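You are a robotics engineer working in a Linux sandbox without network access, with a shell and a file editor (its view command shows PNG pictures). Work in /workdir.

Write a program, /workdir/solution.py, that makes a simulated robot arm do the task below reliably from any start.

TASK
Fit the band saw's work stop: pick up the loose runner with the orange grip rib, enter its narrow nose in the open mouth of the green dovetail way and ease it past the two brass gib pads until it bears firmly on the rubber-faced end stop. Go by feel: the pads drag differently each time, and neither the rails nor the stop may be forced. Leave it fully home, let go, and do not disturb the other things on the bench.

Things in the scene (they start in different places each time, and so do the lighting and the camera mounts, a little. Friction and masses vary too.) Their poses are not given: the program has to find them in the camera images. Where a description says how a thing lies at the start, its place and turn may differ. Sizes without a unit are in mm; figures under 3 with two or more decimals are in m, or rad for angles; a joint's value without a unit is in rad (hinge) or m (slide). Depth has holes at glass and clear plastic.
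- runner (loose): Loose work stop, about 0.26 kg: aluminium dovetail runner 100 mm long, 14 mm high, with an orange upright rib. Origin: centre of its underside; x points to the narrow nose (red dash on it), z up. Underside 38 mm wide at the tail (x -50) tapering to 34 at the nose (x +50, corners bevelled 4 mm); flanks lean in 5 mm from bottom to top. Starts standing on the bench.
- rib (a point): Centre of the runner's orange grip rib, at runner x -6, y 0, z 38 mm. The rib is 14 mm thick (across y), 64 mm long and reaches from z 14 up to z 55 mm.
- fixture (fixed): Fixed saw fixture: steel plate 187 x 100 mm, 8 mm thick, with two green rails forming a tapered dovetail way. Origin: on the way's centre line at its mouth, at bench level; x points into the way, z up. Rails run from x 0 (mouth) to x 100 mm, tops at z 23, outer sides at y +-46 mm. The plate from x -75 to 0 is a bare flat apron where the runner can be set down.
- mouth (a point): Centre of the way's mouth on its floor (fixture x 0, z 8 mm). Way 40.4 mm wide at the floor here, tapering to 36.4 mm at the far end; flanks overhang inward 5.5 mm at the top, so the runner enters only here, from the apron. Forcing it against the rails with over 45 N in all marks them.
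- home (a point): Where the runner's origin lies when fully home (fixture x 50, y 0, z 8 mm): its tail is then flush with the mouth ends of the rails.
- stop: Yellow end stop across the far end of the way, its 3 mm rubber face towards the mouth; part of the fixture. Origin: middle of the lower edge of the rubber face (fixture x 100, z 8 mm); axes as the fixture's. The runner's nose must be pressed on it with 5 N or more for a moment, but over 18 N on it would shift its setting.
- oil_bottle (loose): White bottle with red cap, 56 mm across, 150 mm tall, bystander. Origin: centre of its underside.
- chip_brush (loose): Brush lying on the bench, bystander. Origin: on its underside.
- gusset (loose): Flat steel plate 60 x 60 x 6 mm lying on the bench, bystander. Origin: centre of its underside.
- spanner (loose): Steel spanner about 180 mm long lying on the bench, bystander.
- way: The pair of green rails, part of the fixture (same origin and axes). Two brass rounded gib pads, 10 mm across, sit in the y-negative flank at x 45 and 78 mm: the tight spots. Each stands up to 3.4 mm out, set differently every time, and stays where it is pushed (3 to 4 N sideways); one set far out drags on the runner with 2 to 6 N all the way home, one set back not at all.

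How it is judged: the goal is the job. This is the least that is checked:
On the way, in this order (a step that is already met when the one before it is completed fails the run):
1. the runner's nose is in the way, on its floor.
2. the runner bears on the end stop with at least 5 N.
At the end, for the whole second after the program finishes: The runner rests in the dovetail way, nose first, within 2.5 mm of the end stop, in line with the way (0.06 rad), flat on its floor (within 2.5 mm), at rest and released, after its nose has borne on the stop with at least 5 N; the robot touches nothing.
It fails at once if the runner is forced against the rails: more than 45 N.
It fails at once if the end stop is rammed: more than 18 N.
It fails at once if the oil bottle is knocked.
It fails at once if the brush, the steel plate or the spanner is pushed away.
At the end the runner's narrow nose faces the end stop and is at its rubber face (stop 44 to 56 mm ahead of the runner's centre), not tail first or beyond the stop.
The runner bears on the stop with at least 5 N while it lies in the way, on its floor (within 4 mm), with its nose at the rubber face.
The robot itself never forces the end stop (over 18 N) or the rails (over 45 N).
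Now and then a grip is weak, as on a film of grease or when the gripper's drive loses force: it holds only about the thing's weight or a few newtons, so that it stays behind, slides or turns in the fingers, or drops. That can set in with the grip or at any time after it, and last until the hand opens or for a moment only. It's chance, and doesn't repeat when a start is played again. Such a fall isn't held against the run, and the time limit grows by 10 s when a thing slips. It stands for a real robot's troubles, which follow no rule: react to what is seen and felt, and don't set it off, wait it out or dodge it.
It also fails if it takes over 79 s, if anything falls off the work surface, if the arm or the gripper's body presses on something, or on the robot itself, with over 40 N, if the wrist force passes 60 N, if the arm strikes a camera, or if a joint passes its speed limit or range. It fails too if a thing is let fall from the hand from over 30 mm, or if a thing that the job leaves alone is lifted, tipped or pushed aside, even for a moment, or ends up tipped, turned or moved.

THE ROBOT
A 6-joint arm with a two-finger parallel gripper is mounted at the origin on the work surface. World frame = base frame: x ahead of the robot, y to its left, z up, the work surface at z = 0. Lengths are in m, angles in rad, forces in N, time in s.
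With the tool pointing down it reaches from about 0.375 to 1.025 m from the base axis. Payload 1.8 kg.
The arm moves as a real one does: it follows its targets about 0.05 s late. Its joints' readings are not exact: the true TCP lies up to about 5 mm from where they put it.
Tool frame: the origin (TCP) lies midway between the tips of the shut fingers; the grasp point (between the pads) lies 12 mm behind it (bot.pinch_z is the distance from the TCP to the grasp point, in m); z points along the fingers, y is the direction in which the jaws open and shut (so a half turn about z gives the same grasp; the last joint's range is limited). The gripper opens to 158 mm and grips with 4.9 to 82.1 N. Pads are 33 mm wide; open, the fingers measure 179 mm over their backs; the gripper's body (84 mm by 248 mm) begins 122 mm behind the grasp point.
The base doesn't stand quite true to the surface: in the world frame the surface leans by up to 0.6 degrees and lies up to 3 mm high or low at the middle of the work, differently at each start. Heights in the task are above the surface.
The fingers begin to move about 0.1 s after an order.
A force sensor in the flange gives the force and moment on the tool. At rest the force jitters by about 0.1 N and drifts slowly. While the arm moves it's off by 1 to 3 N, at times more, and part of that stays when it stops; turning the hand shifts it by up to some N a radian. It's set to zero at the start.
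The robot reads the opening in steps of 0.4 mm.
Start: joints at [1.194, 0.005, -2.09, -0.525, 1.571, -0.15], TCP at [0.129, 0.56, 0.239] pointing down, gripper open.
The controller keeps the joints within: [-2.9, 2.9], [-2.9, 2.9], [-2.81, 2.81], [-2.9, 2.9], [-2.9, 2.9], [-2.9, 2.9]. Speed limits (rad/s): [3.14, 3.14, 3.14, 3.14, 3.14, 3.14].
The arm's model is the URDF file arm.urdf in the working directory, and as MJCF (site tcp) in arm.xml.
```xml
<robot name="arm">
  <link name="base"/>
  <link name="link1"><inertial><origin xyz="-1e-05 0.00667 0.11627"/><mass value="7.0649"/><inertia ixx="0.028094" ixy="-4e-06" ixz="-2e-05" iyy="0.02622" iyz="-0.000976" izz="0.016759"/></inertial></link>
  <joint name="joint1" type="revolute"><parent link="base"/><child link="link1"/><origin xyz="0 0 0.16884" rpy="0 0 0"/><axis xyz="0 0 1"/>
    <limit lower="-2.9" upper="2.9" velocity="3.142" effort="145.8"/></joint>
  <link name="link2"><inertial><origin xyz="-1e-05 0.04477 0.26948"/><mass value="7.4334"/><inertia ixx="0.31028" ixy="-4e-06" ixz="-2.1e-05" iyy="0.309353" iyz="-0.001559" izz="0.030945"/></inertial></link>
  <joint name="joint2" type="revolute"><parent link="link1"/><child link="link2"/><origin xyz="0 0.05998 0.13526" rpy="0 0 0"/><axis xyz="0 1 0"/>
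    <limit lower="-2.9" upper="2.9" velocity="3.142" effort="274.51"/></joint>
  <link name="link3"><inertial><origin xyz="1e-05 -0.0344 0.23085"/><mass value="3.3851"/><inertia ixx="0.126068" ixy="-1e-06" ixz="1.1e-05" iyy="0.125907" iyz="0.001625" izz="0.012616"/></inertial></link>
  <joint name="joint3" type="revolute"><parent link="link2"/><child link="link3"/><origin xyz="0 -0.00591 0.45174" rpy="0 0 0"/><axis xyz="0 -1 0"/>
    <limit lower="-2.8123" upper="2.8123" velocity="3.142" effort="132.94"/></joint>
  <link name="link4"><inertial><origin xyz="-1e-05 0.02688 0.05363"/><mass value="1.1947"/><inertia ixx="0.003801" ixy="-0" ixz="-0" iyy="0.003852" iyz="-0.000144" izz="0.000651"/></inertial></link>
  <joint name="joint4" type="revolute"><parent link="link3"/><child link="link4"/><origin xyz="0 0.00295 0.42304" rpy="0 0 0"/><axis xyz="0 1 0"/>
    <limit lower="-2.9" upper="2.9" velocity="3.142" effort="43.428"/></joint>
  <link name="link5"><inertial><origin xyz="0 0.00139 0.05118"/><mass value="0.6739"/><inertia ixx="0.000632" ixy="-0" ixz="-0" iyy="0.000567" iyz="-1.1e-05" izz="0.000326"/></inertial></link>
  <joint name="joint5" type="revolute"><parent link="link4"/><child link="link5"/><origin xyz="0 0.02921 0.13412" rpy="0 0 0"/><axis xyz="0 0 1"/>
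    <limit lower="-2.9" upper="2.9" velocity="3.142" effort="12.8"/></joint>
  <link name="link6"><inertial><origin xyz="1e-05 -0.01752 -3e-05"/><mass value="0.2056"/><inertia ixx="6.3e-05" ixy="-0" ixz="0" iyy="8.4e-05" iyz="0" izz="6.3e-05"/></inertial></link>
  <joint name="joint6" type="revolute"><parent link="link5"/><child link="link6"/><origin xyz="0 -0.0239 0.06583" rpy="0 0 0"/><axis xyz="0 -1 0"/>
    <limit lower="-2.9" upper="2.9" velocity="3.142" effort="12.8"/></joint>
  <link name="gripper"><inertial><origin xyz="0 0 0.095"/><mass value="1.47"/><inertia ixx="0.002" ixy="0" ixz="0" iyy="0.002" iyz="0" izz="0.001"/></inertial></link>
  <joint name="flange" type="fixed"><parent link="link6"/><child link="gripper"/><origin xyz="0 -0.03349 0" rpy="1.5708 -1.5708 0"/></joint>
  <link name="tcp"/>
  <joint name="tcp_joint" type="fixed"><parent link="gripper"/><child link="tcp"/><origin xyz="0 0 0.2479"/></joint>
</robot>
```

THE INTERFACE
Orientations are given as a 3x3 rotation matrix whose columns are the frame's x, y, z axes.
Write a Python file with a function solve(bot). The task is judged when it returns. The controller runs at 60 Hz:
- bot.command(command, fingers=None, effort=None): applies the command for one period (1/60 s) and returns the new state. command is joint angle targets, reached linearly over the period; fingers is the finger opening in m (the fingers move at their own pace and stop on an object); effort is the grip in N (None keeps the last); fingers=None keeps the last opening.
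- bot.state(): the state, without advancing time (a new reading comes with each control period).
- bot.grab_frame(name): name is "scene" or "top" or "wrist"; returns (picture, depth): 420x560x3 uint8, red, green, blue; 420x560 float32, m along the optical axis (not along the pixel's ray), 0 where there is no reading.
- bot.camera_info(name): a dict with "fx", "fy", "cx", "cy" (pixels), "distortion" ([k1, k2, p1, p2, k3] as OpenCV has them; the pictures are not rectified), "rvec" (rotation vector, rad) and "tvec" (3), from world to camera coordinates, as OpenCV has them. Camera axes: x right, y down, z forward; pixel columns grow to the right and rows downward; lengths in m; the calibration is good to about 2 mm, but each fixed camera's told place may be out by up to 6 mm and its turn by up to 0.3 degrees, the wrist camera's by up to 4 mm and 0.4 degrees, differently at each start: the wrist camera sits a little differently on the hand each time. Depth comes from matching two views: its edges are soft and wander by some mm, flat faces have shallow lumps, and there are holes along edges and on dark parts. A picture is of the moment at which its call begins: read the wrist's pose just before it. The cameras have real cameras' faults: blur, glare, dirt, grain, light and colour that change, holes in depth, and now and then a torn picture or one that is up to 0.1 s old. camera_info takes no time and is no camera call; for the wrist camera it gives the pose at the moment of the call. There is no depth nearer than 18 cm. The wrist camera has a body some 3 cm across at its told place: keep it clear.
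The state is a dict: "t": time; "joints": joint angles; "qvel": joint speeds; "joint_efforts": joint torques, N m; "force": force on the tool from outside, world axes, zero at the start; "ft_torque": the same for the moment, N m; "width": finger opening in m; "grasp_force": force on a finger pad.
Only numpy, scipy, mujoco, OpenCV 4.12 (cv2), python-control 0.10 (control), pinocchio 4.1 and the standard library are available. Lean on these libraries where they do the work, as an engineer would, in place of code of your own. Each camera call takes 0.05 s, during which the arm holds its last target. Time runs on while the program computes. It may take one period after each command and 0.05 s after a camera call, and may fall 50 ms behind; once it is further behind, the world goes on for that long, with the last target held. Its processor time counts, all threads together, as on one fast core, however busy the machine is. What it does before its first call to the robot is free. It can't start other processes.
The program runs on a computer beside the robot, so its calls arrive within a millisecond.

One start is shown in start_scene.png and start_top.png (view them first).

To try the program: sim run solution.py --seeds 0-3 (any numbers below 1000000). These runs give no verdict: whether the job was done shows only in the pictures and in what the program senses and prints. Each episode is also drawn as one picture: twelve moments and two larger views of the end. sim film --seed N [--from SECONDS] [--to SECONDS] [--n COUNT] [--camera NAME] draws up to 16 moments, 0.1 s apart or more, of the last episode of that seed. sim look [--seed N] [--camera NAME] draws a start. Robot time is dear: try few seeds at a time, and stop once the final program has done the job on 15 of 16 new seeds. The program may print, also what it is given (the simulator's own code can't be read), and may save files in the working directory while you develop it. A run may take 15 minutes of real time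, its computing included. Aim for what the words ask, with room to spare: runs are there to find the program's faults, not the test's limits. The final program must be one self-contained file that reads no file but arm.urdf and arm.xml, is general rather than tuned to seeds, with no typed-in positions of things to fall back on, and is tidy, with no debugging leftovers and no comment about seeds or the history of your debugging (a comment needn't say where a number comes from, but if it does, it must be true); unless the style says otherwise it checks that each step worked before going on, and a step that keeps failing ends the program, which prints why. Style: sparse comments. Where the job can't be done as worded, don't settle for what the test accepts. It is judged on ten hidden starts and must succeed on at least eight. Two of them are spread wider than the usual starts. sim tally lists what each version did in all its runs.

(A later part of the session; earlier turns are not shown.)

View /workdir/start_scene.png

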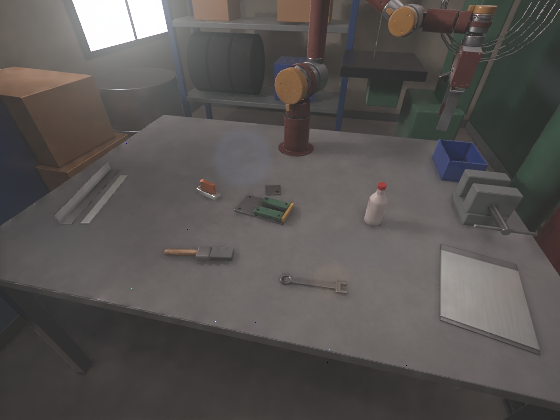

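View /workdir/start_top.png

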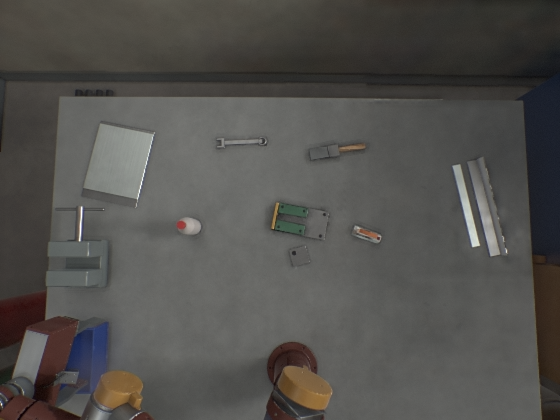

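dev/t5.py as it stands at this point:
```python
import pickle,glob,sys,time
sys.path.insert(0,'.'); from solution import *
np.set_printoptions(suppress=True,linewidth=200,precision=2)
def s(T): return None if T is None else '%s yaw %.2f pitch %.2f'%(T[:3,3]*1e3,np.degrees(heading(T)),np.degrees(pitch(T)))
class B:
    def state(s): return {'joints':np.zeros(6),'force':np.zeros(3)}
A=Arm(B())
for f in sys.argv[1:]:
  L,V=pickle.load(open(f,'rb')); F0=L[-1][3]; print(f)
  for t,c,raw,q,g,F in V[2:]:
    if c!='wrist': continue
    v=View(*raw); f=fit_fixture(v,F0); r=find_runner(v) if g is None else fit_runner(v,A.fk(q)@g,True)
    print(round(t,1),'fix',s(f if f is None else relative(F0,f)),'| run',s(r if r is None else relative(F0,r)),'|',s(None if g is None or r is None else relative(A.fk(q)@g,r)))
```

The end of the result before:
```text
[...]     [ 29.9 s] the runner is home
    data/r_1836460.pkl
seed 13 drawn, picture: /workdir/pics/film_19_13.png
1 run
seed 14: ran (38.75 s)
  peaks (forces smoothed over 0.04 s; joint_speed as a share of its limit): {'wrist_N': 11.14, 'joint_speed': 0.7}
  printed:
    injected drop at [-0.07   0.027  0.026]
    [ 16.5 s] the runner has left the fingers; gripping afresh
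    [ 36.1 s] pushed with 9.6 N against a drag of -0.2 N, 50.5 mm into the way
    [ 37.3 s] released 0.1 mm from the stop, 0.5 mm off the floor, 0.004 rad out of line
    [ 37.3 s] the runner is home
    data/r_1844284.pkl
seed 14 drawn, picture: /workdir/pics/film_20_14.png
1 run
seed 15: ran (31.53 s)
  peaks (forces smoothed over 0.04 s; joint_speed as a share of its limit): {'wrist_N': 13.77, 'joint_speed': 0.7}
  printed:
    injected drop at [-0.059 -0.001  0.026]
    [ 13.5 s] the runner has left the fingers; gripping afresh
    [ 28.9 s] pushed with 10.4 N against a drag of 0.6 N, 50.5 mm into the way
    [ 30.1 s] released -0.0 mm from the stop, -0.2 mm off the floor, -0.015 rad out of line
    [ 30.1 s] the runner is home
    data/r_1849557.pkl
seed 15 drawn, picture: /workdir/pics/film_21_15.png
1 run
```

```bash
cd /workdir; python3 dev/t5.py data/r_1836460.pkl data/r_1844284.pkl | cut -c1-200; python3 - <<'E'
import pickle,cv2,numpy as np
rows=[]
for f,t0 in (('1830468',12.8),('1836460',10.2),('1844284',16.5),('1849557',13.5)):
    L,V=pickle.load(open(f'data/r_{f}.pkl','rb')); a=[v for v in V if v[0]>t0]
    rows.append(np.hstack([v[2][1][40:330,130:430,::-1] for v in a[:4]+a[-1:]]))
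cv2.imwrite('m.png',np.vstack(rows))
E
```

View /workdir/m.png

```text
Traceback (most recent call last):
  File "/workdir/dev/t5.py", line 9, in <module>
    L,V=pickle.load(open(f,'rb')); F0=L[-1][3]; print(f)
                                      ~^^^^
IndexError: list index out of range
```

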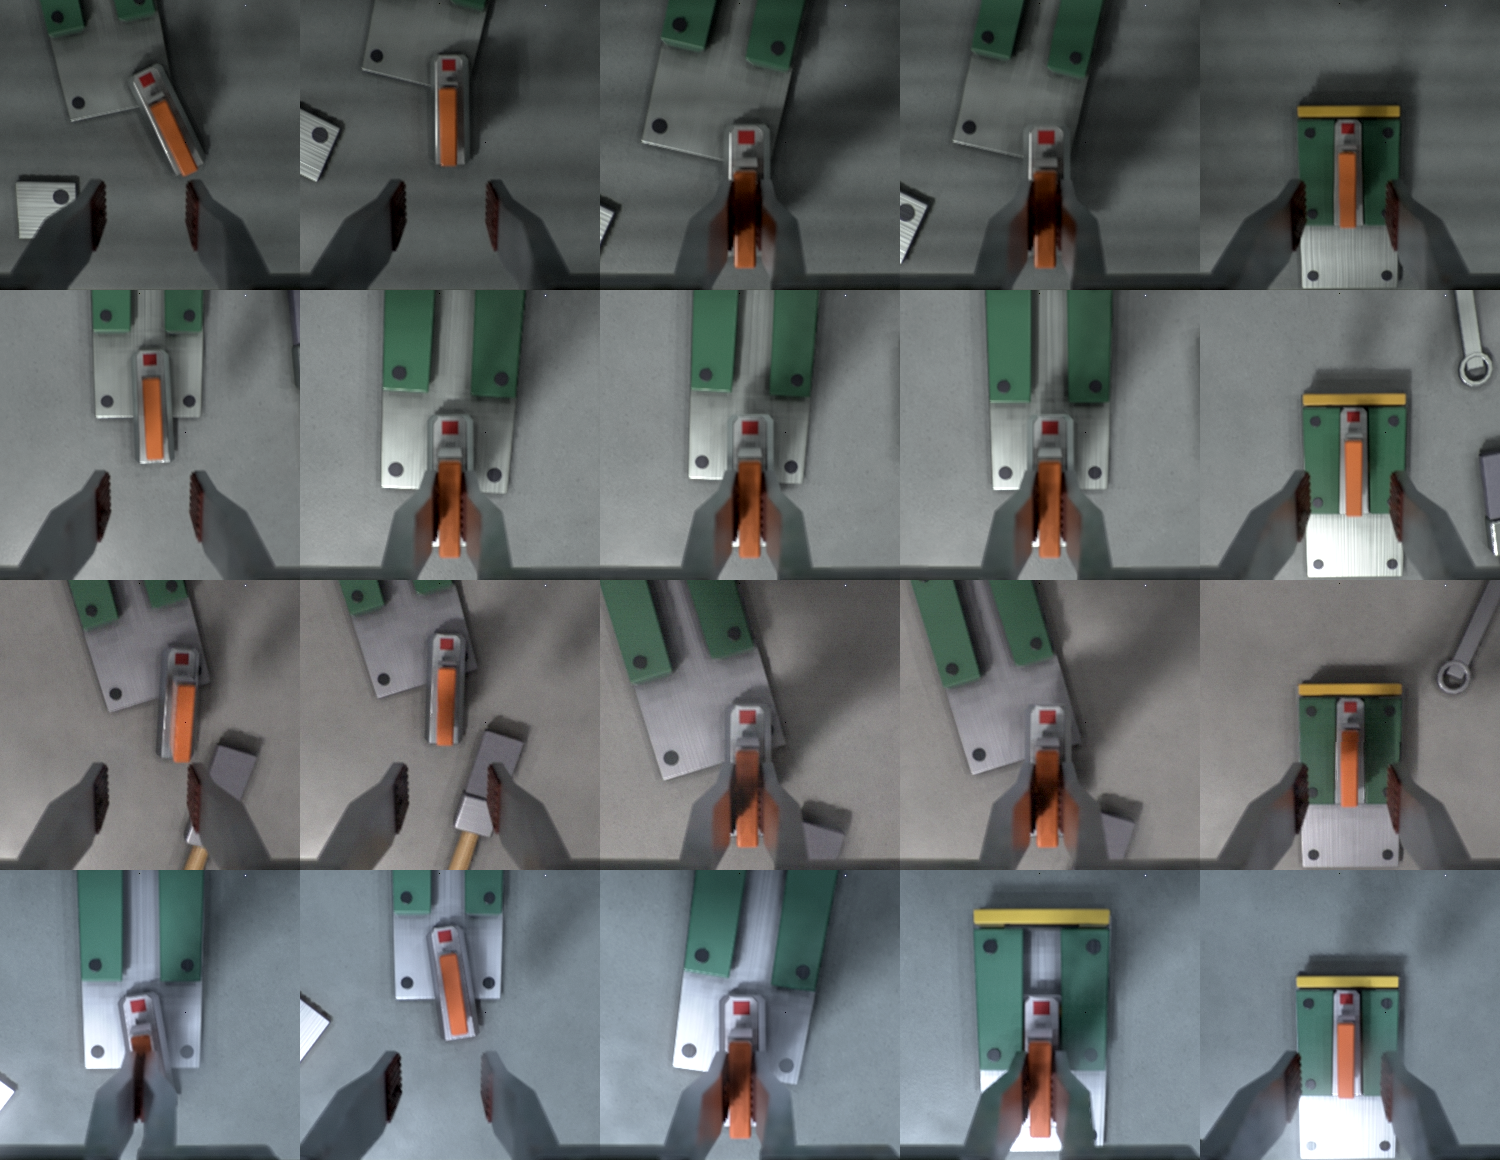

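```bash
cd /workdir; cat solution.py; awk 'length>120' solution.py
```

```text
"""Fit the band saw's work stop: pick up the runner and ease it along the dovetail way onto the end stop.

Poses are 4x4 matrices in the world frame as the robot's readings and the cameras' calibration give it.
"""
from collections import deque

import cv2
import mujoco
import numpy as np
from scipy.optimize import least_squares
from scipy.spatial.transform import Rotation

cv2.setNumThreads(1)

DT = 1 / 60
UP = np.array([0.0, 0.0, 1.0])
FLIP = np.diag([1.0, -1.0, -1.0])  # turns an upright frame into a tool pointing down
JOINT_LIMITS = np.array([2.88, 2.88, 2.79, 2.88, 2.88, 2.88])
JOINT_SPEED = 2.2
NEAREST_REACH = 0.375
WRIST_SHORTFALL = 0.35  # closing the fingers turns the runner through what the last joint lacks

# Runner, in its own frame.
NOSE_X, DASH_X, RIB_X = 0.050, 0.041, -0.006
BODY_TOP, RIB_TOP, RIB_THICKNESS = 0.014, 0.055, 0.014
GRIP_X, GRIP_Z = -0.003, 0.027
WEIGHT = 2.5

# Fixture, in its own frame.
FLOOR, RAIL_TOP, RAIL_OUTER, WAY_LENGTH = 0.008, 0.023, 0.046, 0.100
HOME_X, ENTRY_X = 0.050, -0.057

OPENING, GRIP_FORCE = 0.055, 45.0
LOOK_HEIGHT, LOOK_SETBACK, CARRY_CLEARANCE = 0.100, 0.060, 0.035
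SLIDE_SPEED, CREEP_SPEED, CREEP_LENGTH = 0.025, 0.004, 0.009
STOP_LEAST, STOP_MOST, JAM_FORCE = 5.0, 18.0, 22.0
MAX_LEAN = np.array([0.010, 0.040, 0.005])


class Failure(Exception):
    """The job cannot go on."""


class Retry(Exception):
    """A step went wrong in a way that a fresh look and a fresh grip can mend."""


# ---------------------------------------------------------------- geometry

def wrap(angle):
    return (angle + np.pi) % (2 * np.pi) - np.pi


def excess(value, band):
    return value - np.clip(value, -band, band)


def turn(vector):
    return cv2.Rodrigues(np.asarray(vector, float))[0]


def rotvec(rotation):
    return Rotation.from_matrix(rotation).as_rotvec()


def pose(position=(0, 0, 0), rotation=np.eye(3)):
    T = np.eye(4)
    T[:3, :3], T[:3, 3] = rotation, position
    return T


def apply(T, points):
    return np.asarray(points) @ T[:3, :3].T + T[:3, 3]


def local(T, points):
    return (np.asarray(points) - T[:3, 3]) @ T[:3, :3]


def relative(A, B):
    return np.linalg.solve(A, B)


def heading(T):
    return np.arctan2(T[1, 0], T[0, 0])


def pitch(T):
    return -np.arcsin(T[2, 0])


def standing(position, yaw, normal=UP):
    y = np.cross(normal, [np.cos(yaw), np.sin(yaw), 0])
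    y /= np.linalg.norm(y)
    return pose(position, np.column_stack([np.cross(y, normal), y, normal]))


def raised(T, height):
    return pose(height * UP) @ T


def trimmed_fit(A, b, start, tolerances):
    """Linear least squares on the points within a shrinking tolerance of the fit."""
    x = np.asarray(start, float)
    for tolerance in tolerances:
        keep = np.abs(A @ x - b) < tolerance
        if keep.sum() < 30:
            return None, keep
        x = np.linalg.lstsq(A[keep], b[keep], rcond=None)[0]
    return x, keep


# ---------------------------------------------------------------- vision

class View:
    """A colour and depth picture with its points in the world and the bench's plane."""

    _rays = {}

    def __init__(self, info, rgb, depth):
        self.K = np.array([[info["fx"], 0, info["cx"]], [0, info["fy"], info["cy"]], [0, 0, 1]])
        self.distortion = np.asarray(info["distortion"], float)
        self.rvec, self.tvec = np.asarray(info["rvec"], float), np.asarray(info["tvec"], float)
        depth = cv2.medianBlur(depth, 3)
        self.xyz = (self.rays(depth.shape) * depth[..., None] - self.tvec) @ turn(self.rvec)
        self.valid = depth > 0

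        near = self.valid & (np.abs(self.xyz[..., 2]) < 0.03) & (self.xyz[..., 0] > 0.1)
        points, colours = self.xyz[::4, ::4][near[::4, ::4]], rgb[::4, ::4][near[::4, ::4]]
        plane = None
        if len(points) > 300:
            plane, on_bench = trimmed_fit(np.c_[points[:, :2], np.ones(len(points))], points[:, 2],
                                          [0, 0, np.median(points[:, 2])], (0.015, 0.007, 0.004, 0.003, 0.002))
        if plane is None:
            raise Retry("the bench is not in view")
        self.normal = np.r_[-plane[:2], 1] / np.hypot(np.hypot(*plane[:2]), 1)
        self.pixel_size = np.median(depth[near]) / self.K[0, 0]
        self.height = self.xyz[..., 2] - self.xyz[..., :2] @ plane[:2] - plane[2]

        # The bench is grey, so it serves as the white balance.
        image = rgb.astype(np.float32) / np.maximum(np.median(colours[on_bench], axis=0), 1).astype(np.float32)
        r, g, b = cv2.split(cv2.GaussianBlur(image, (0, 0), 0.7))
        total = r + g + b + 0.2
        self.green = (2 * g - r - b) / total
        self.red = (r - 2 * g + b) / total
        self.warm = (r - b) / total
        noise = np.std(self.green[::4, ::4][near[::4, ::4]][on_bench])
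        self.is_green = (cv2.medianBlur(self.green, 3) > np.clip(3 * noise, 0.05, 0.11)) & (self.warm < 0.06)

    def rays(self, shape):
        key = self.K.tobytes()
        if key not in self._rays:
            pixels = np.indices(shape, float)[::-1].reshape(2, -1).T.copy()
            flat = cv2.undistortPoints(pixels[:, None], self.K, self.distortion).reshape(*shape, 2)
            self._rays[key] = np.dstack([flat, np.ones(shape)])
        return self._rays[key]

    def sample(self, channel, points):
        """A channel's values at a 2-D array of world points; NaN outside the picture."""
        pixels = cv2.projectPoints(points.reshape(-1, 3), self.rvec, self.tvec, self.K, self.distortion)[0]
        pixels = pixels.reshape(*points.shape[:2], 2).astype(np.float32)
        return cv2.remap(channel, pixels, None, cv2.INTER_LINEAR, borderValue=np.nan)


def blobs(mask, bridge=1):
    count, labels = cv2.connectedComponents(cv2.dilate(mask.astype(np.uint8), np.ones((bridge, bridge))))
    sizes = np.bincount(labels[mask], minlength=count)
    return [mask & (labels == i) for i in np.argsort(-sizes)[:12] if sizes[i] >= 12]


def footprint(points):
    """Centre, length, width and direction of the smallest rectangle round the points."""
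    centre, (a, b), degrees = cv2.minAreaRect(points[:, :2].astype(np.float32))
    return np.array(centre), max(a, b), min(a, b), np.radians(degrees + (90 if b > a else 0))


def within_reach(view):
    radius = np.hypot(view.xyz[..., 0], view.xyz[..., 1])
    return view.valid & (radius > 0.25) & (radius < 1.05) & (view.xyz[..., 0] > 0.1)


def spot_fixture(view):
    """Rough fixture pose from its green rails and yellow stop, or None."""
    low = within_reach(view) & (view.height > 0.010) & (view.height < 0.045)
    for rails in blobs(low & view.is_green, bridge=int(0.04 / view.pixel_size)):
        points = view.xyz[rails]
        centre, length, width, yaw = footprint(points)
        if not (0.07 < width and length < 0.14):
            continue
        stop = view.xyz[low & (view.warm > 0.12) & (view.green > -0.02)][:, :2] - centre
        stop = stop[np.linalg.norm(stop, axis=1) < 0.08]
        if len(stop) < 8:
            continue
        towards = np.arctan2(*stop.mean(0)[::-1])
        yaw = towards + wrap(4 * (yaw - towards)) / 4
        middle = standing(np.r_[centre, np.median(points[:, 2])], yaw, view.normal)
        return middle @ pose((-WAY_LENGTH / 2, 0, -RAIL_TOP))
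    return None


def rail_edges():
    """Points on the outline of the rails' tops, and the outward normals there."""
    rows = []
    for side in (-1, 1):
        for x in np.arange(0.008, 0.095, 0.007):
            rows += [(x, side * RAIL_OUTER, 0, side), (x, side * (0.0147 - 0.02 * x), 0, -side)]
        for y in np.arange(0.020, 0.042, 0.004):
            rows += [(0, side * y, -1, 0), (WAY_LENGTH, side * y, 1, 0)]
    rows = np.array(rows)
    return np.c_[rows[:, :2], np.full(len(rows), RAIL_TOP)], np.c_[rows[:, 2:], np.zeros(len(rows))]


def fit_fixture(view, guess):
    """Refine the fixture's pose on the edges of its rails in a close view, or None."""
    edges, normals = rail_edges()
    tangents = np.cross(UP, normals)
    T = standing(guess[:3, 3], heading(guess), view.normal)
    green = view.xyz[view.valid & view.is_green]
    for reach in (0.007, 0.004, 0.003):
        p = local(T, green)
        tops = p[(np.abs(p[:, 0] - 0.05) < 0.045) & (np.abs(np.abs(p[:, 1]) - 0.031) < 0.01), 2]
        if len(tops) < 500:
            return None
        T = T @ pose((0, 0, np.median(tops) - RAIL_TOP))

        steps = np.linspace(-reach, reach, 29)
        lines = edges[:, None] + normals[:, None] * steps[:, None]
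        profiles = np.mean([view.sample(view.green, apply(T, lines + s * tangents[:, None]))
                            for s in (-0.002, 0, 0.002)], axis=0)
        fall = np.nan_to_num(-np.diff(profiles, axis=1))
        weight = np.maximum(fall - 0.4 * fall.max(1, keepdims=True), 0) + 1e-12
        offset = weight @ (steps[1:] + steps[:-1]) / 2 / weight.sum(1)
        seen = profiles[:, 0] - profiles[:, -1] > 0.02
        if seen.sum() < 25 or (seen & (normals[:, 0] != 0)).sum() < 4:
            return None

        # Unknowns: shift in x and y, turn, and an even growth of the outline by blur.
        J = np.c_[normals[:, :2], np.cross(edges, normals)[:, 2], np.ones(len(edges))][seen]
        fit = least_squares(lambda v: 1000 * (J @ v - offset[seen]), np.zeros(4), lambda v: 1000 * J,
                            loss="soft_l1", f_scale=0.3, x_scale="jac")
        T = T @ pose((*fit.x[:2], 0), turn(fit.x[2] * UP))
    return T if np.median(np.abs(fit.fun)) < 0.6 else None


def spot_ribs(view):
    """Rough poses (either way round) of orange things with the rib's height and size."""
    tall = within_reach(view) & (view.height > 0.036) & (view.height < 0.078)
    found = []
    for rib in blobs(tall & (cv2.dilate(view.warm, np.ones((5, 5))) > 0.12), bridge=5):
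        points = view.xyz[rib]
        centre, length, width, yaw = footprint(points)
        if 0.035 < length < 0.09 and width < 0.035 and np.percentile(view.warm[rib], 75) > 0.12:
            top = np.r_[centre, np.percentile(points[:, 2], 60)]
            found += [standing(top, yaw + flip, view.normal) @ pose((-RIB_X, 0, -RIB_TOP)) for flip in (0, np.pi)]
    return found


def find_dash(view, T):
    """The red dash's (x, y) in the frame T, or None."""
    cell = 0.0005
    x, y = np.meshgrid(DASH_X + cell * np.arange(-40, 41), cell * np.arange(-32, 33))
    patch = apply(T, np.dstack([x, y, np.full_like(x, BODY_TOP)]))
    red = np.nan_to_num(view.sample(view.red, patch))

    # The rib and the finger pads are reddish too, but they stand higher.
    seen = view.sample(np.where(view.valid, view.xyz[..., 2], -0.05).astype(np.float32), patch)
    higher = cv2.dilate((seen - patch[..., 2] > 0.02).astype(np.uint8), np.ones((7, 7))) > 0
    if higher.all():
        return None
    red[higher] = np.median(red[~higher])

    inner = cv2.blur(red, (15, 15))
    peak = np.unravel_index(np.argmax(inner - cv2.blur(red, (41, 41))), red.shape)
    around = np.hypot(x - x[peak], y - y[peak]) < 0.012
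    ground = np.percentile(red[around], 35)
    dash = next(iter(blobs(around & (red > (inner[peak] + ground) / 2))), None)
    if dash is None or inner[peak] - ground < 0.06:
        return None
    _, length, width, _ = footprint(np.c_[x[dash], y[dash]])
    if not (0.006 < width and length < 0.015 and dash.sum() * cell**2 > 50e-6):
        return None
    return np.array([x[dash].mean(), y[dash].mean()])


def fit_runner(view, guess, held=False):
    """Refine the runner's pose from the dash and the rib's top, or None. A held one keeps its heading."""
    T = guess
    points = view.xyz[view.valid & (view.height > 0.005)]
    for _ in range(2):
        dash = find_dash(view, T)
        if dash is None:
            return None
        yaw = 0.0 if held else np.arctan2(dash[1], dash[0] - RIB_X)
        T = T @ pose((*dash, 0), turn(yaw * UP)) @ pose((-DASH_X, 0, 0))

        p = local(T, points)
        p = p[(np.abs(p[:, 0] - RIB_X) < 0.027) & (np.abs(p[:, 1]) < 0.004) & (np.abs(p[:, 2] - RIB_TOP) < 0.02)]
        if len(p) < 100:
            return None
        line, on_top = trimmed_fit(np.c_[p[:, 0], np.ones(len(p))], p[:, 2], [0, np.median(p[:, 2])],
                                   (0.012, 0.004, 0.0015, 0.001))
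        if line is None or on_top.mean() < 0.6 or np.ptp(p[on_top, 0]) < 0.04:
            return None
        T = T @ pose((0, 0, line[1]), turn([0, -np.arctan(line[0]), 0])) @ pose((0, 0, -RIB_TOP))

    dash, p = find_dash(view, T), local(T, points)
    nose = p[(np.abs(p[:, 0] - DASH_X) < 0.006) & (np.abs(p[:, 1]) < 0.010) & (p[:, 2] < RIB_TOP), 2]
    if dash is None or len(nose) < 30 or abs(np.median(nose) - BODY_TOP) > 0.003:
        return None
    return T @ pose((dash[0] - DASH_X, dash[1], 0))


def find_runner(view):
    for guess in spot_ribs(view):
        T = fit_runner(view, guess)
        if T is not None and np.linalg.norm(T[:3, 3] - guess[:3, 3]) < 0.010:
            return T
    return None


# ---------------------------------------------------------------- motion

class Arm:
    def __init__(self, bot):
        self.model = mujoco.MjModel.from_xml_path("arm.xml")
        self.data = mujoco.MjData(self.model)
        self.bot = bot
        self.state = bot.state()
        self.q = np.array(self.state["joints"])
        self.target = self.fk(self.q)
        self.forces = deque([self.state["force"]], maxlen=30)

    def fk(self, q):
        self.data.qpos[:] = q
        mujoco.mj_kinematics(self.model, self.data)
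        return pose(self.data.site_xpos[0], self.data.site_xmat[0].reshape(3, 3))

    def ik(self, T, q):
        q, J = q.copy(), np.zeros((6, 6))
        for _ in range(50):
            now = self.fk(q)
            error = np.r_[T[:3, 3] - now[:3, 3], rotvec(T[:3, :3] @ now[:3, :3].T)]
            if np.abs(error).max() < 1e-6:
                return q
            mujoco.mj_comPos(self.model, self.data)
            mujoco.mj_jacSite(self.model, self.data, J[:3], J[3:], 0)
            dq = np.linalg.solve(J.T @ J + 1e-6 * np.eye(6), J.T @ error)
            q += dq * min(1.0, 0.3 / np.abs(dq).max())
        raise Failure("a pose is out of reach")

    def tool(self):
        return self.fk(self.state["joints"])

    def force(self, periods=4):
        return np.mean(list(self.forces)[-periods:], axis=0)

    def step(self, T=None, **grip):
        if T is not None:
            q = self.ik(T, self.q)
            if (np.abs(q) > JOINT_LIMITS + 0.01).any():
                raise Failure("a pose is beyond a joint's range")
            self.q, self.target = q, T
        self.state = self.bot.command(self.q, **grip)
        self.forces.append(self.state["force"])

    def hold(self, seconds, **grip):
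        for _ in range(round(seconds / DT)):
            self.step(**grip)

    def wrist_angle(self, T):
        """The last joint's angle at the pose T, the short way round if that is nearly within its range."""
        swing = np.arctan2(T[1, 3], T[0, 3]) - np.arctan2(self.target[1, 3], self.target[0, 3])
< truncated lines 373-383 >
...coordinates; speed is the peak speed."""
        start = self.target
        a, b = (np.array([np.hypot(*X[:2, 3]), np.arctan2(X[1, 3], X[0, 3]), X[2, 3]]) for X in (start, T))
        twist = self.wrist_angle(T) - self.q[5]
        yaw = wrap(heading(T) - heading(start))
        yaw += 2 * np.pi * np.round((b[1] - a[1] - twist - yaw) / (2 * np.pi))
        tilt = rotvec((turn(yaw * UP) @ start[:3, :3]).T @ T[:3, :3])
        distance = np.linalg.norm((b - a) * [1, max(a[0], b[0]), 1])
        seconds = max(1.875 * distance / speed, 1.875 * abs(twist) / JOINT_SPEED,
                      2.2 * np.sqrt(distance), 4 * np.linalg.norm(tilt), 0.25)
        for s in np.linspace(0, 1, round(seconds / DT) + 1)[1:]:
            s = s**3 * (10 - 15 * s + 6 * s * s)
            radius, azimuth, z = a + s * (b - a)
            self.step(pose((radius * np.cos(azimuth), radius * np.sin(azimuth), z),
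                           turn(s * yaw * UP) @ start[:3, :3] @ turn(s * tilt)))
            if check:
                check()

    def look(self, camera="wrist"):
        """The median of three pictures, taken at rest."""
        self.hold(0.25)
        info = self.bot.camera_info(camera)
        frames = [self.bot.grab_frame(camera) for _ in range(3)]
        rgb, depth = (np.maximum(np.minimum(a, b), np.minimum(np.maximum(a, b), c)) for a, b, c in zip(*frames))
        return View(info, rgb, depth)


# ---------------------------------------------------------------- the job

class Job:
    def __init__(self, bot):
        self.arm = Arm(bot)
        self.fixture = None
        self.runner = None
        self.planned_grip = np.linalg.inv(pose((GRIP_X, 0, GRIP_Z), FLIP))
        self.grip = None  # the runner's pose in the tool frame, while it is held
        self.aloft = False
        self.zero = None  # the force reading with the runner hanging free
        self.seat = None  # where along the way the runner stood while it bore on the stop

    def say(self, text):
        print(f"[{self.arm.state['t']:5.1f} s] {text}")

    def viewpoint(self, T, height=LOOK_HEIGHT):
        """The tool pose, turned like the frame T, that puts the wrist camera above it."""
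        above = self.arm.reachable(standing(T[:3, 3] + height * UP, heading(T)) @ pose(rotation=FLIP))
        above = above @ pose((-LOOK_SETBACK, 0, 0))
        above[:2, 3] *= max(1.0, NEAREST_REACH / np.hypot(*above[:2, 3]))
        return self.arm.reachable(above)

    def tool_for(self, position, lean=(0, 0, 0)):
        """The tool pose that puts the held runner at a position in the fixture, measured from its floor."""
        return self.fixture @ pose(position + FLOOR * UP, turn(lean)) @ np.linalg.inv(self.grip)

    def runner_for(self, tool):
        """The inverse of tool_for: the held runner's position and lean."""
        T = relative(self.fixture, tool @ self.grip)
        return T[:3, 3] - FLOOR * UP, rotvec(T[:3, :3])

    def progress(self):
        return self.runner_for(self.arm.tool())[0][0]

    def load(self, periods=4):
        """The outside force on the held runner, in the fixture's axes."""
        return (self.arm.force(periods) - self.zero) @ self.fixture[:3, :3]

    # Looking

    def survey(self, spot, what):
        for camera in ("top", "top", "scene", "top", "scene"):
            found = spot(self.arm.look(camera))
            if found is not None:
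                return found
        raise Failure(f"the fixed cameras do not show the {what}")

    def survey_runner(self):
        rib = self.survey(lambda view: next(iter(spot_ribs(view)), None), "runner standing upright")
        self.runner = standing(rib[:3, 3], heading(self.fixture))

    def locate_fixture(self):
        arm = self.arm
        arm.move(self.viewpoint(self.fixture, arm.target[2, 3] - self.fixture[2, 3]), 0.7)
        for shift in (0.035, 0.01, 0.06):
            arm.move(self.viewpoint(self.fixture @ pose((shift, 0, 0))))
            view = arm.look()
            guess = spot_fixture(view)
            if self.refit_fixture(view, self.fixture if guess is None else guess):
                return
        raise Failure("the wrist camera does not show the rails")

    def refit_fixture(self, view, guess):
        found = fit_fixture(view, guess)
        if found is not None:
            self.fixture = found
        return found is not None

    def locate_runner(self):
        """Look from above the runner, with the hand turned its way."""
        arm, misses = self.arm, 0
        for _ in range(7):
            height = LOOK_HEIGHT + 0.05 * (misses % 2)
            arm.move(self.viewpoint(self.runner, height))
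            found = find_runner(arm.look())
            if found is None:
                self.say("the runner is not seen where it was expected")
                misses += 1
                if misses % 2 == 0:
                    self.stand_clear()
                    self.survey_runner()
                continue
            self.runner = found
            error = relative(arm.target, self.viewpoint(found, height))
            if abs(heading(error)) < 0.3 and np.hypot(*error[:2, 3]) < 0.025:
                return
        raise Failure("cannot find the runner standing upright")

    def stand_clear(self):
        """Swing the arm out of the top camera's view of the place below it."""
        arm = self.arm
        y, z = arm.target[1:3, 3]
        arm.move(raised(arm.target, 0.25 - z))
        arm.move(pose(rotation=turn(-np.copysign(0.7, y) * UP)) @ arm.target, 0.7)

    def is_entered(self):
        """Whether the runner lies on the floor with its nose in the way or right at the mouth."""
        T = relative(self.fixture, self.runner)
        x, y, z = apply(T, (NOSE_X, 0, 0))
        return -0.012 < x < WAY_LENGTH + 0.005 and abs(y) < 0.005 and abs(z - FLOOR) < 0.003 \
            and abs(heading(T)) < 0.2

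    def is_home(self):
        """Whether the released runner still stands where it bore on the stop."""
        T = relative(self.fixture, self.runner)
        gap, lift = self.seat - T[0, 3], T[2, 3] - FLOOR
        self.say(f"released {1000 * gap:.1f} mm from the stop, {1000 * lift:.1f} mm off the floor, "
                 f"{heading(T):.3f} rad out of line")
        return gap < 0.0013 and abs(lift) < 0.002 and abs(heading(T)) < 0.05

    # Gripping

    def check_grip(self):
        if self.arm.state["width"] < RIB_THICKNESS - 0.004:
            raise Retry("the runner has left the fingers")

    def confirm_grip(self, tolerance=0.002):
        """Measure the runner's pose in the hand and see that it has not slipped; returns the view."""
        for _ in range(2):
            self.check_grip()
            view = self.arm.look()
            tool = self.arm.tool()
            found = fit_runner(view, tool @ self.grip, held=True)
            if found is not None:
                break
        else:
            raise Retry("the runner is not seen in the fingers")
        before, self.grip = self.grip, relative(tool, found)
        ends = [(NOSE_X, 0, 0), (-NOSE_X, 0, 0)]
        moved = np.linalg.norm(apply(self.grip, ends) - apply(before, ends), axis=1).max()
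        if moved > tolerance:
            raise Retry(f"the runner has slipped {1000 * moved:.1f} mm in the fingers")
        return view

    def grasp(self):
        arm = self.arm
        T = arm.reachable(self.runner @ np.linalg.inv(self.planned_grip))
        arm.move(T @ pose((0, 0, -0.045)), 0.25)
        rest = arm.force()

        def guard():
            if (arm.force() - rest)[2] > 15:
                raise Retry("the fingers met something on the way down")

        arm.move(T, 0.12, guard)
        arm.hold(0.1, fingers=0.0, effort=GRIP_FORCE)
        self.zero = arm.force() - WEIGHT * UP
        widths = deque(maxlen=8)
        for _ in range(120):
            arm.step()
            widths.append(arm.state["width"])
            if len(widths) == 8 and widths[-1] < OPENING / 2 and np.ptp(widths) < 0.0005:
                break
        if abs(arm.state["width"] - RIB_THICKNESS) > 0.003:
            raise Retry("the fingers did not close on the rib")
        self.grip = self.planned_grip.copy()
        self.confirm_grip(0.012)
        # The fingers centre the rib, so the offset seen is the camera's own: allow for it in later grips.
        self.planned_grip[1, 3] = self.grip[1, 3]

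    def set_down(self):
        """Lower a runner that may still hang in the fingers until it bears on what is below."""
        arm = self.arm
        arm.hold(0.3)
        rest = arm.force(10)
        while arm.state["width"] > RIB_THICKNESS - 0.004 and (arm.force() - rest)[2] < 8 \
                and arm.target[2, 3] > self.fixture[2, 3] + GRIP_Z:
            arm.step(raised(arm.target, -0.02 * DT))

    def release(self):
        arm = self.arm
        if self.aloft:
            self.set_down()
        if self.grip is not None:
            x, y = (arm.tool() @ self.grip)[:2, 3]
            self.runner = standing((x, y, self.fixture[2, 3]), heading(arm.target))
        self.grip, self.aloft = None, False
        for _ in range(90):
            arm.step(fingers=OPENING)
            if arm.state["width"] > OPENING - 0.01:
                break
        arm.move(raised(arm.target, max(self.fixture[2, 3] + LOOK_HEIGHT - arm.target[2, 3], 0)), 0.25)

    # Fitting

    def carry_to_mouth(self):
        arm = self.arm
        high = (ENTRY_X, 0, CARRY_CLEARANCE - FLOOR)
        self.aloft = True
        arm.move(raised(arm.target, max(self.tool_for(high)[2, 3] - arm.target[2, 3], 0.02)), 0.12, self.check_grip)
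        self.confirm_grip()
        arm.move(self.tool_for(high), 0.25, self.check_grip)
        self.refit_fixture(self.confirm_grip(), self.fixture)
        arm.move(self.tool_for((ENTRY_X, 0, 0.004)), 0.1, self.check_grip)
        if not self.refit_fixture(self.confirm_grip(), self.fixture):
            raise Retry("the mouth is not seen clearly")

    def touch_down(self):
        arm = self.arm
        arm.move(self.tool_for((ENTRY_X, 0, 0.0025)), 0.1)
        arm.hold(0.25)
        self.zero = arm.force(10)
        for z in np.arange(0.0025, -0.003, -0.004 * DT):
            arm.step(self.tool_for((ENTRY_X, 0, z)))
            self.check_grip()
            if self.load()[2] > 3.0:
                self.aloft = False
                return
        raise Retry("the apron was not felt")

    def line_up(self):
        """Square up a runner that was gripped at the mouth or in the way."""
        self.arm.move(self.tool_for((self.progress(), 0, 0)), 0.02, self.check_grip)

    def slide(self, goal, speed, done=lambda: False):
        """Move the runner along the way until done() or to the goal; returns whether done() ended it.

        The arm is left springy along the way. Across it the runner is drawn to the centre line and the
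        floor but gives way to force, and the wrist's give is made up for so that the nose does not dig in.
        """
        arm = self.arm
        aim, lean = self.runner_for(arm.target)
        v = 0.0
        while abs(goal - aim[0]) > 1e-5:
            v = min(speed, v + 0.08 * DT, np.sqrt(0.16 * abs(goal - aim[0])))
            position, tilt = self.runner_for(arm.tool())
            load = self.load()
            if np.abs(load).max() > JAM_FORCE:
                arm.move(self.tool_for(position), 0.04)
                raise Retry("the runner binds in the way")
            aim[0] += np.clip(goal - aim[0], -v * DT, v * DT)
            aim[1:] += DT * (0.0004 * excess(load[1:] - (0, WEIGHT), 1.5) - 1.0 * excess(position[1:], 0.0006))
            lean = np.clip(lean - 3.0 * DT * excess(tilt, 0.001), -MAX_LEAN, MAX_LEAN)
            arm.step(self.tool_for(aim, lean))
            self.check_grip()
            if done():
                return True
        return False

    def ease_in(self):
        """Bring the nose past both gib pads to just short of the stop."""
        short = HOME_X - CREEP_LENGTH
        if self.progress() > short:
            self.slide(short - 0.02, 0.01, lambda: self.progress() < short)
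        for x in (0.005, short):
            if self.progress() < x - 0.002:
                self.slide(x, SLIDE_SPEED)
            self.confirm_grip()

    def press(self):
        """Creep onto the stop and push until the stop's share is safely between its two limits."""
        start, trail = self.progress(), []

        def drag():
            """The push that the last few millimetres of travel took."""
            x, push = np.array(trail).T
            recent = (x > max(x[-1] - 0.004, start + 0.0005)) & (x < x[-1] - 0.0007)
            return np.mean(push[recent]) if recent.sum() >= 8 else None

        def firm():
            x, push = self.progress(), -self.load(6)[0]
            trail.append((x, push))
            if x > HOME_X + 0.004:
                raise Retry("the stop is not felt where it should be")
            friction = drag()
            if friction is None:
                return push > STOP_MOST - 2
            # The stop takes at least the push less the drag, and at most the whole push.
            return push > min((friction + STOP_LEAST + STOP_MOST) / 2, friction + 10) - 0.6

        reached = self.slide(HOME_X + 0.030, CREEP_SPEED, firm)
        self.arm.hold(0.2)
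        seat, push, friction = self.progress(), -self.load(8)[0], drag()
        self.slide(seat - 0.003, 0.012, lambda: -self.load()[0] < 3.5)
        if not reached or friction is None or push - friction < STOP_LEAST + 0.5 or seat < HOME_X - 0.003:
            raise Retry("the runner did not bear properly on the stop")
        self.confirm_grip(0.001)
        self.say(f"pushed with {push:.1f} N against a drag of {friction:.1f} N, {1000 * seat:.1f} mm into the way")
        self.seat = seat

    def run(self):
        self.fixture = self.survey(spot_fixture, "fixture")
        self.survey_runner()
        self.arm.step(fingers=OPENING)
        self.locate_fixture()
        self.locate_runner()
        for _ in range(6):
            self.seat = None
            try:
                entered = self.is_entered()
                self.grasp()
                if entered:
                    self.line_up()
                else:
                    self.carry_to_mouth()
                    self.touch_down()
                self.ease_in()
                self.press()
            except Retry as trouble:
                self.say(f"{trouble}; gripping afresh")
            self.release()
            found = None if self.seat is None else find_runner(self.arm.look())
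            if found is None:
                self.locate_runner()
            else:
                self.runner = found
            if self.seat is not None and self.is_home():
                return
        raise Failure("the runner could not be brought home")


def solve(bot):
    job = Job(bot)
    try:
        job.run()
        job.say("the runner is home")
    except (Failure, Retry) as reason:
        job.say(f"stopped: {reason}")
```

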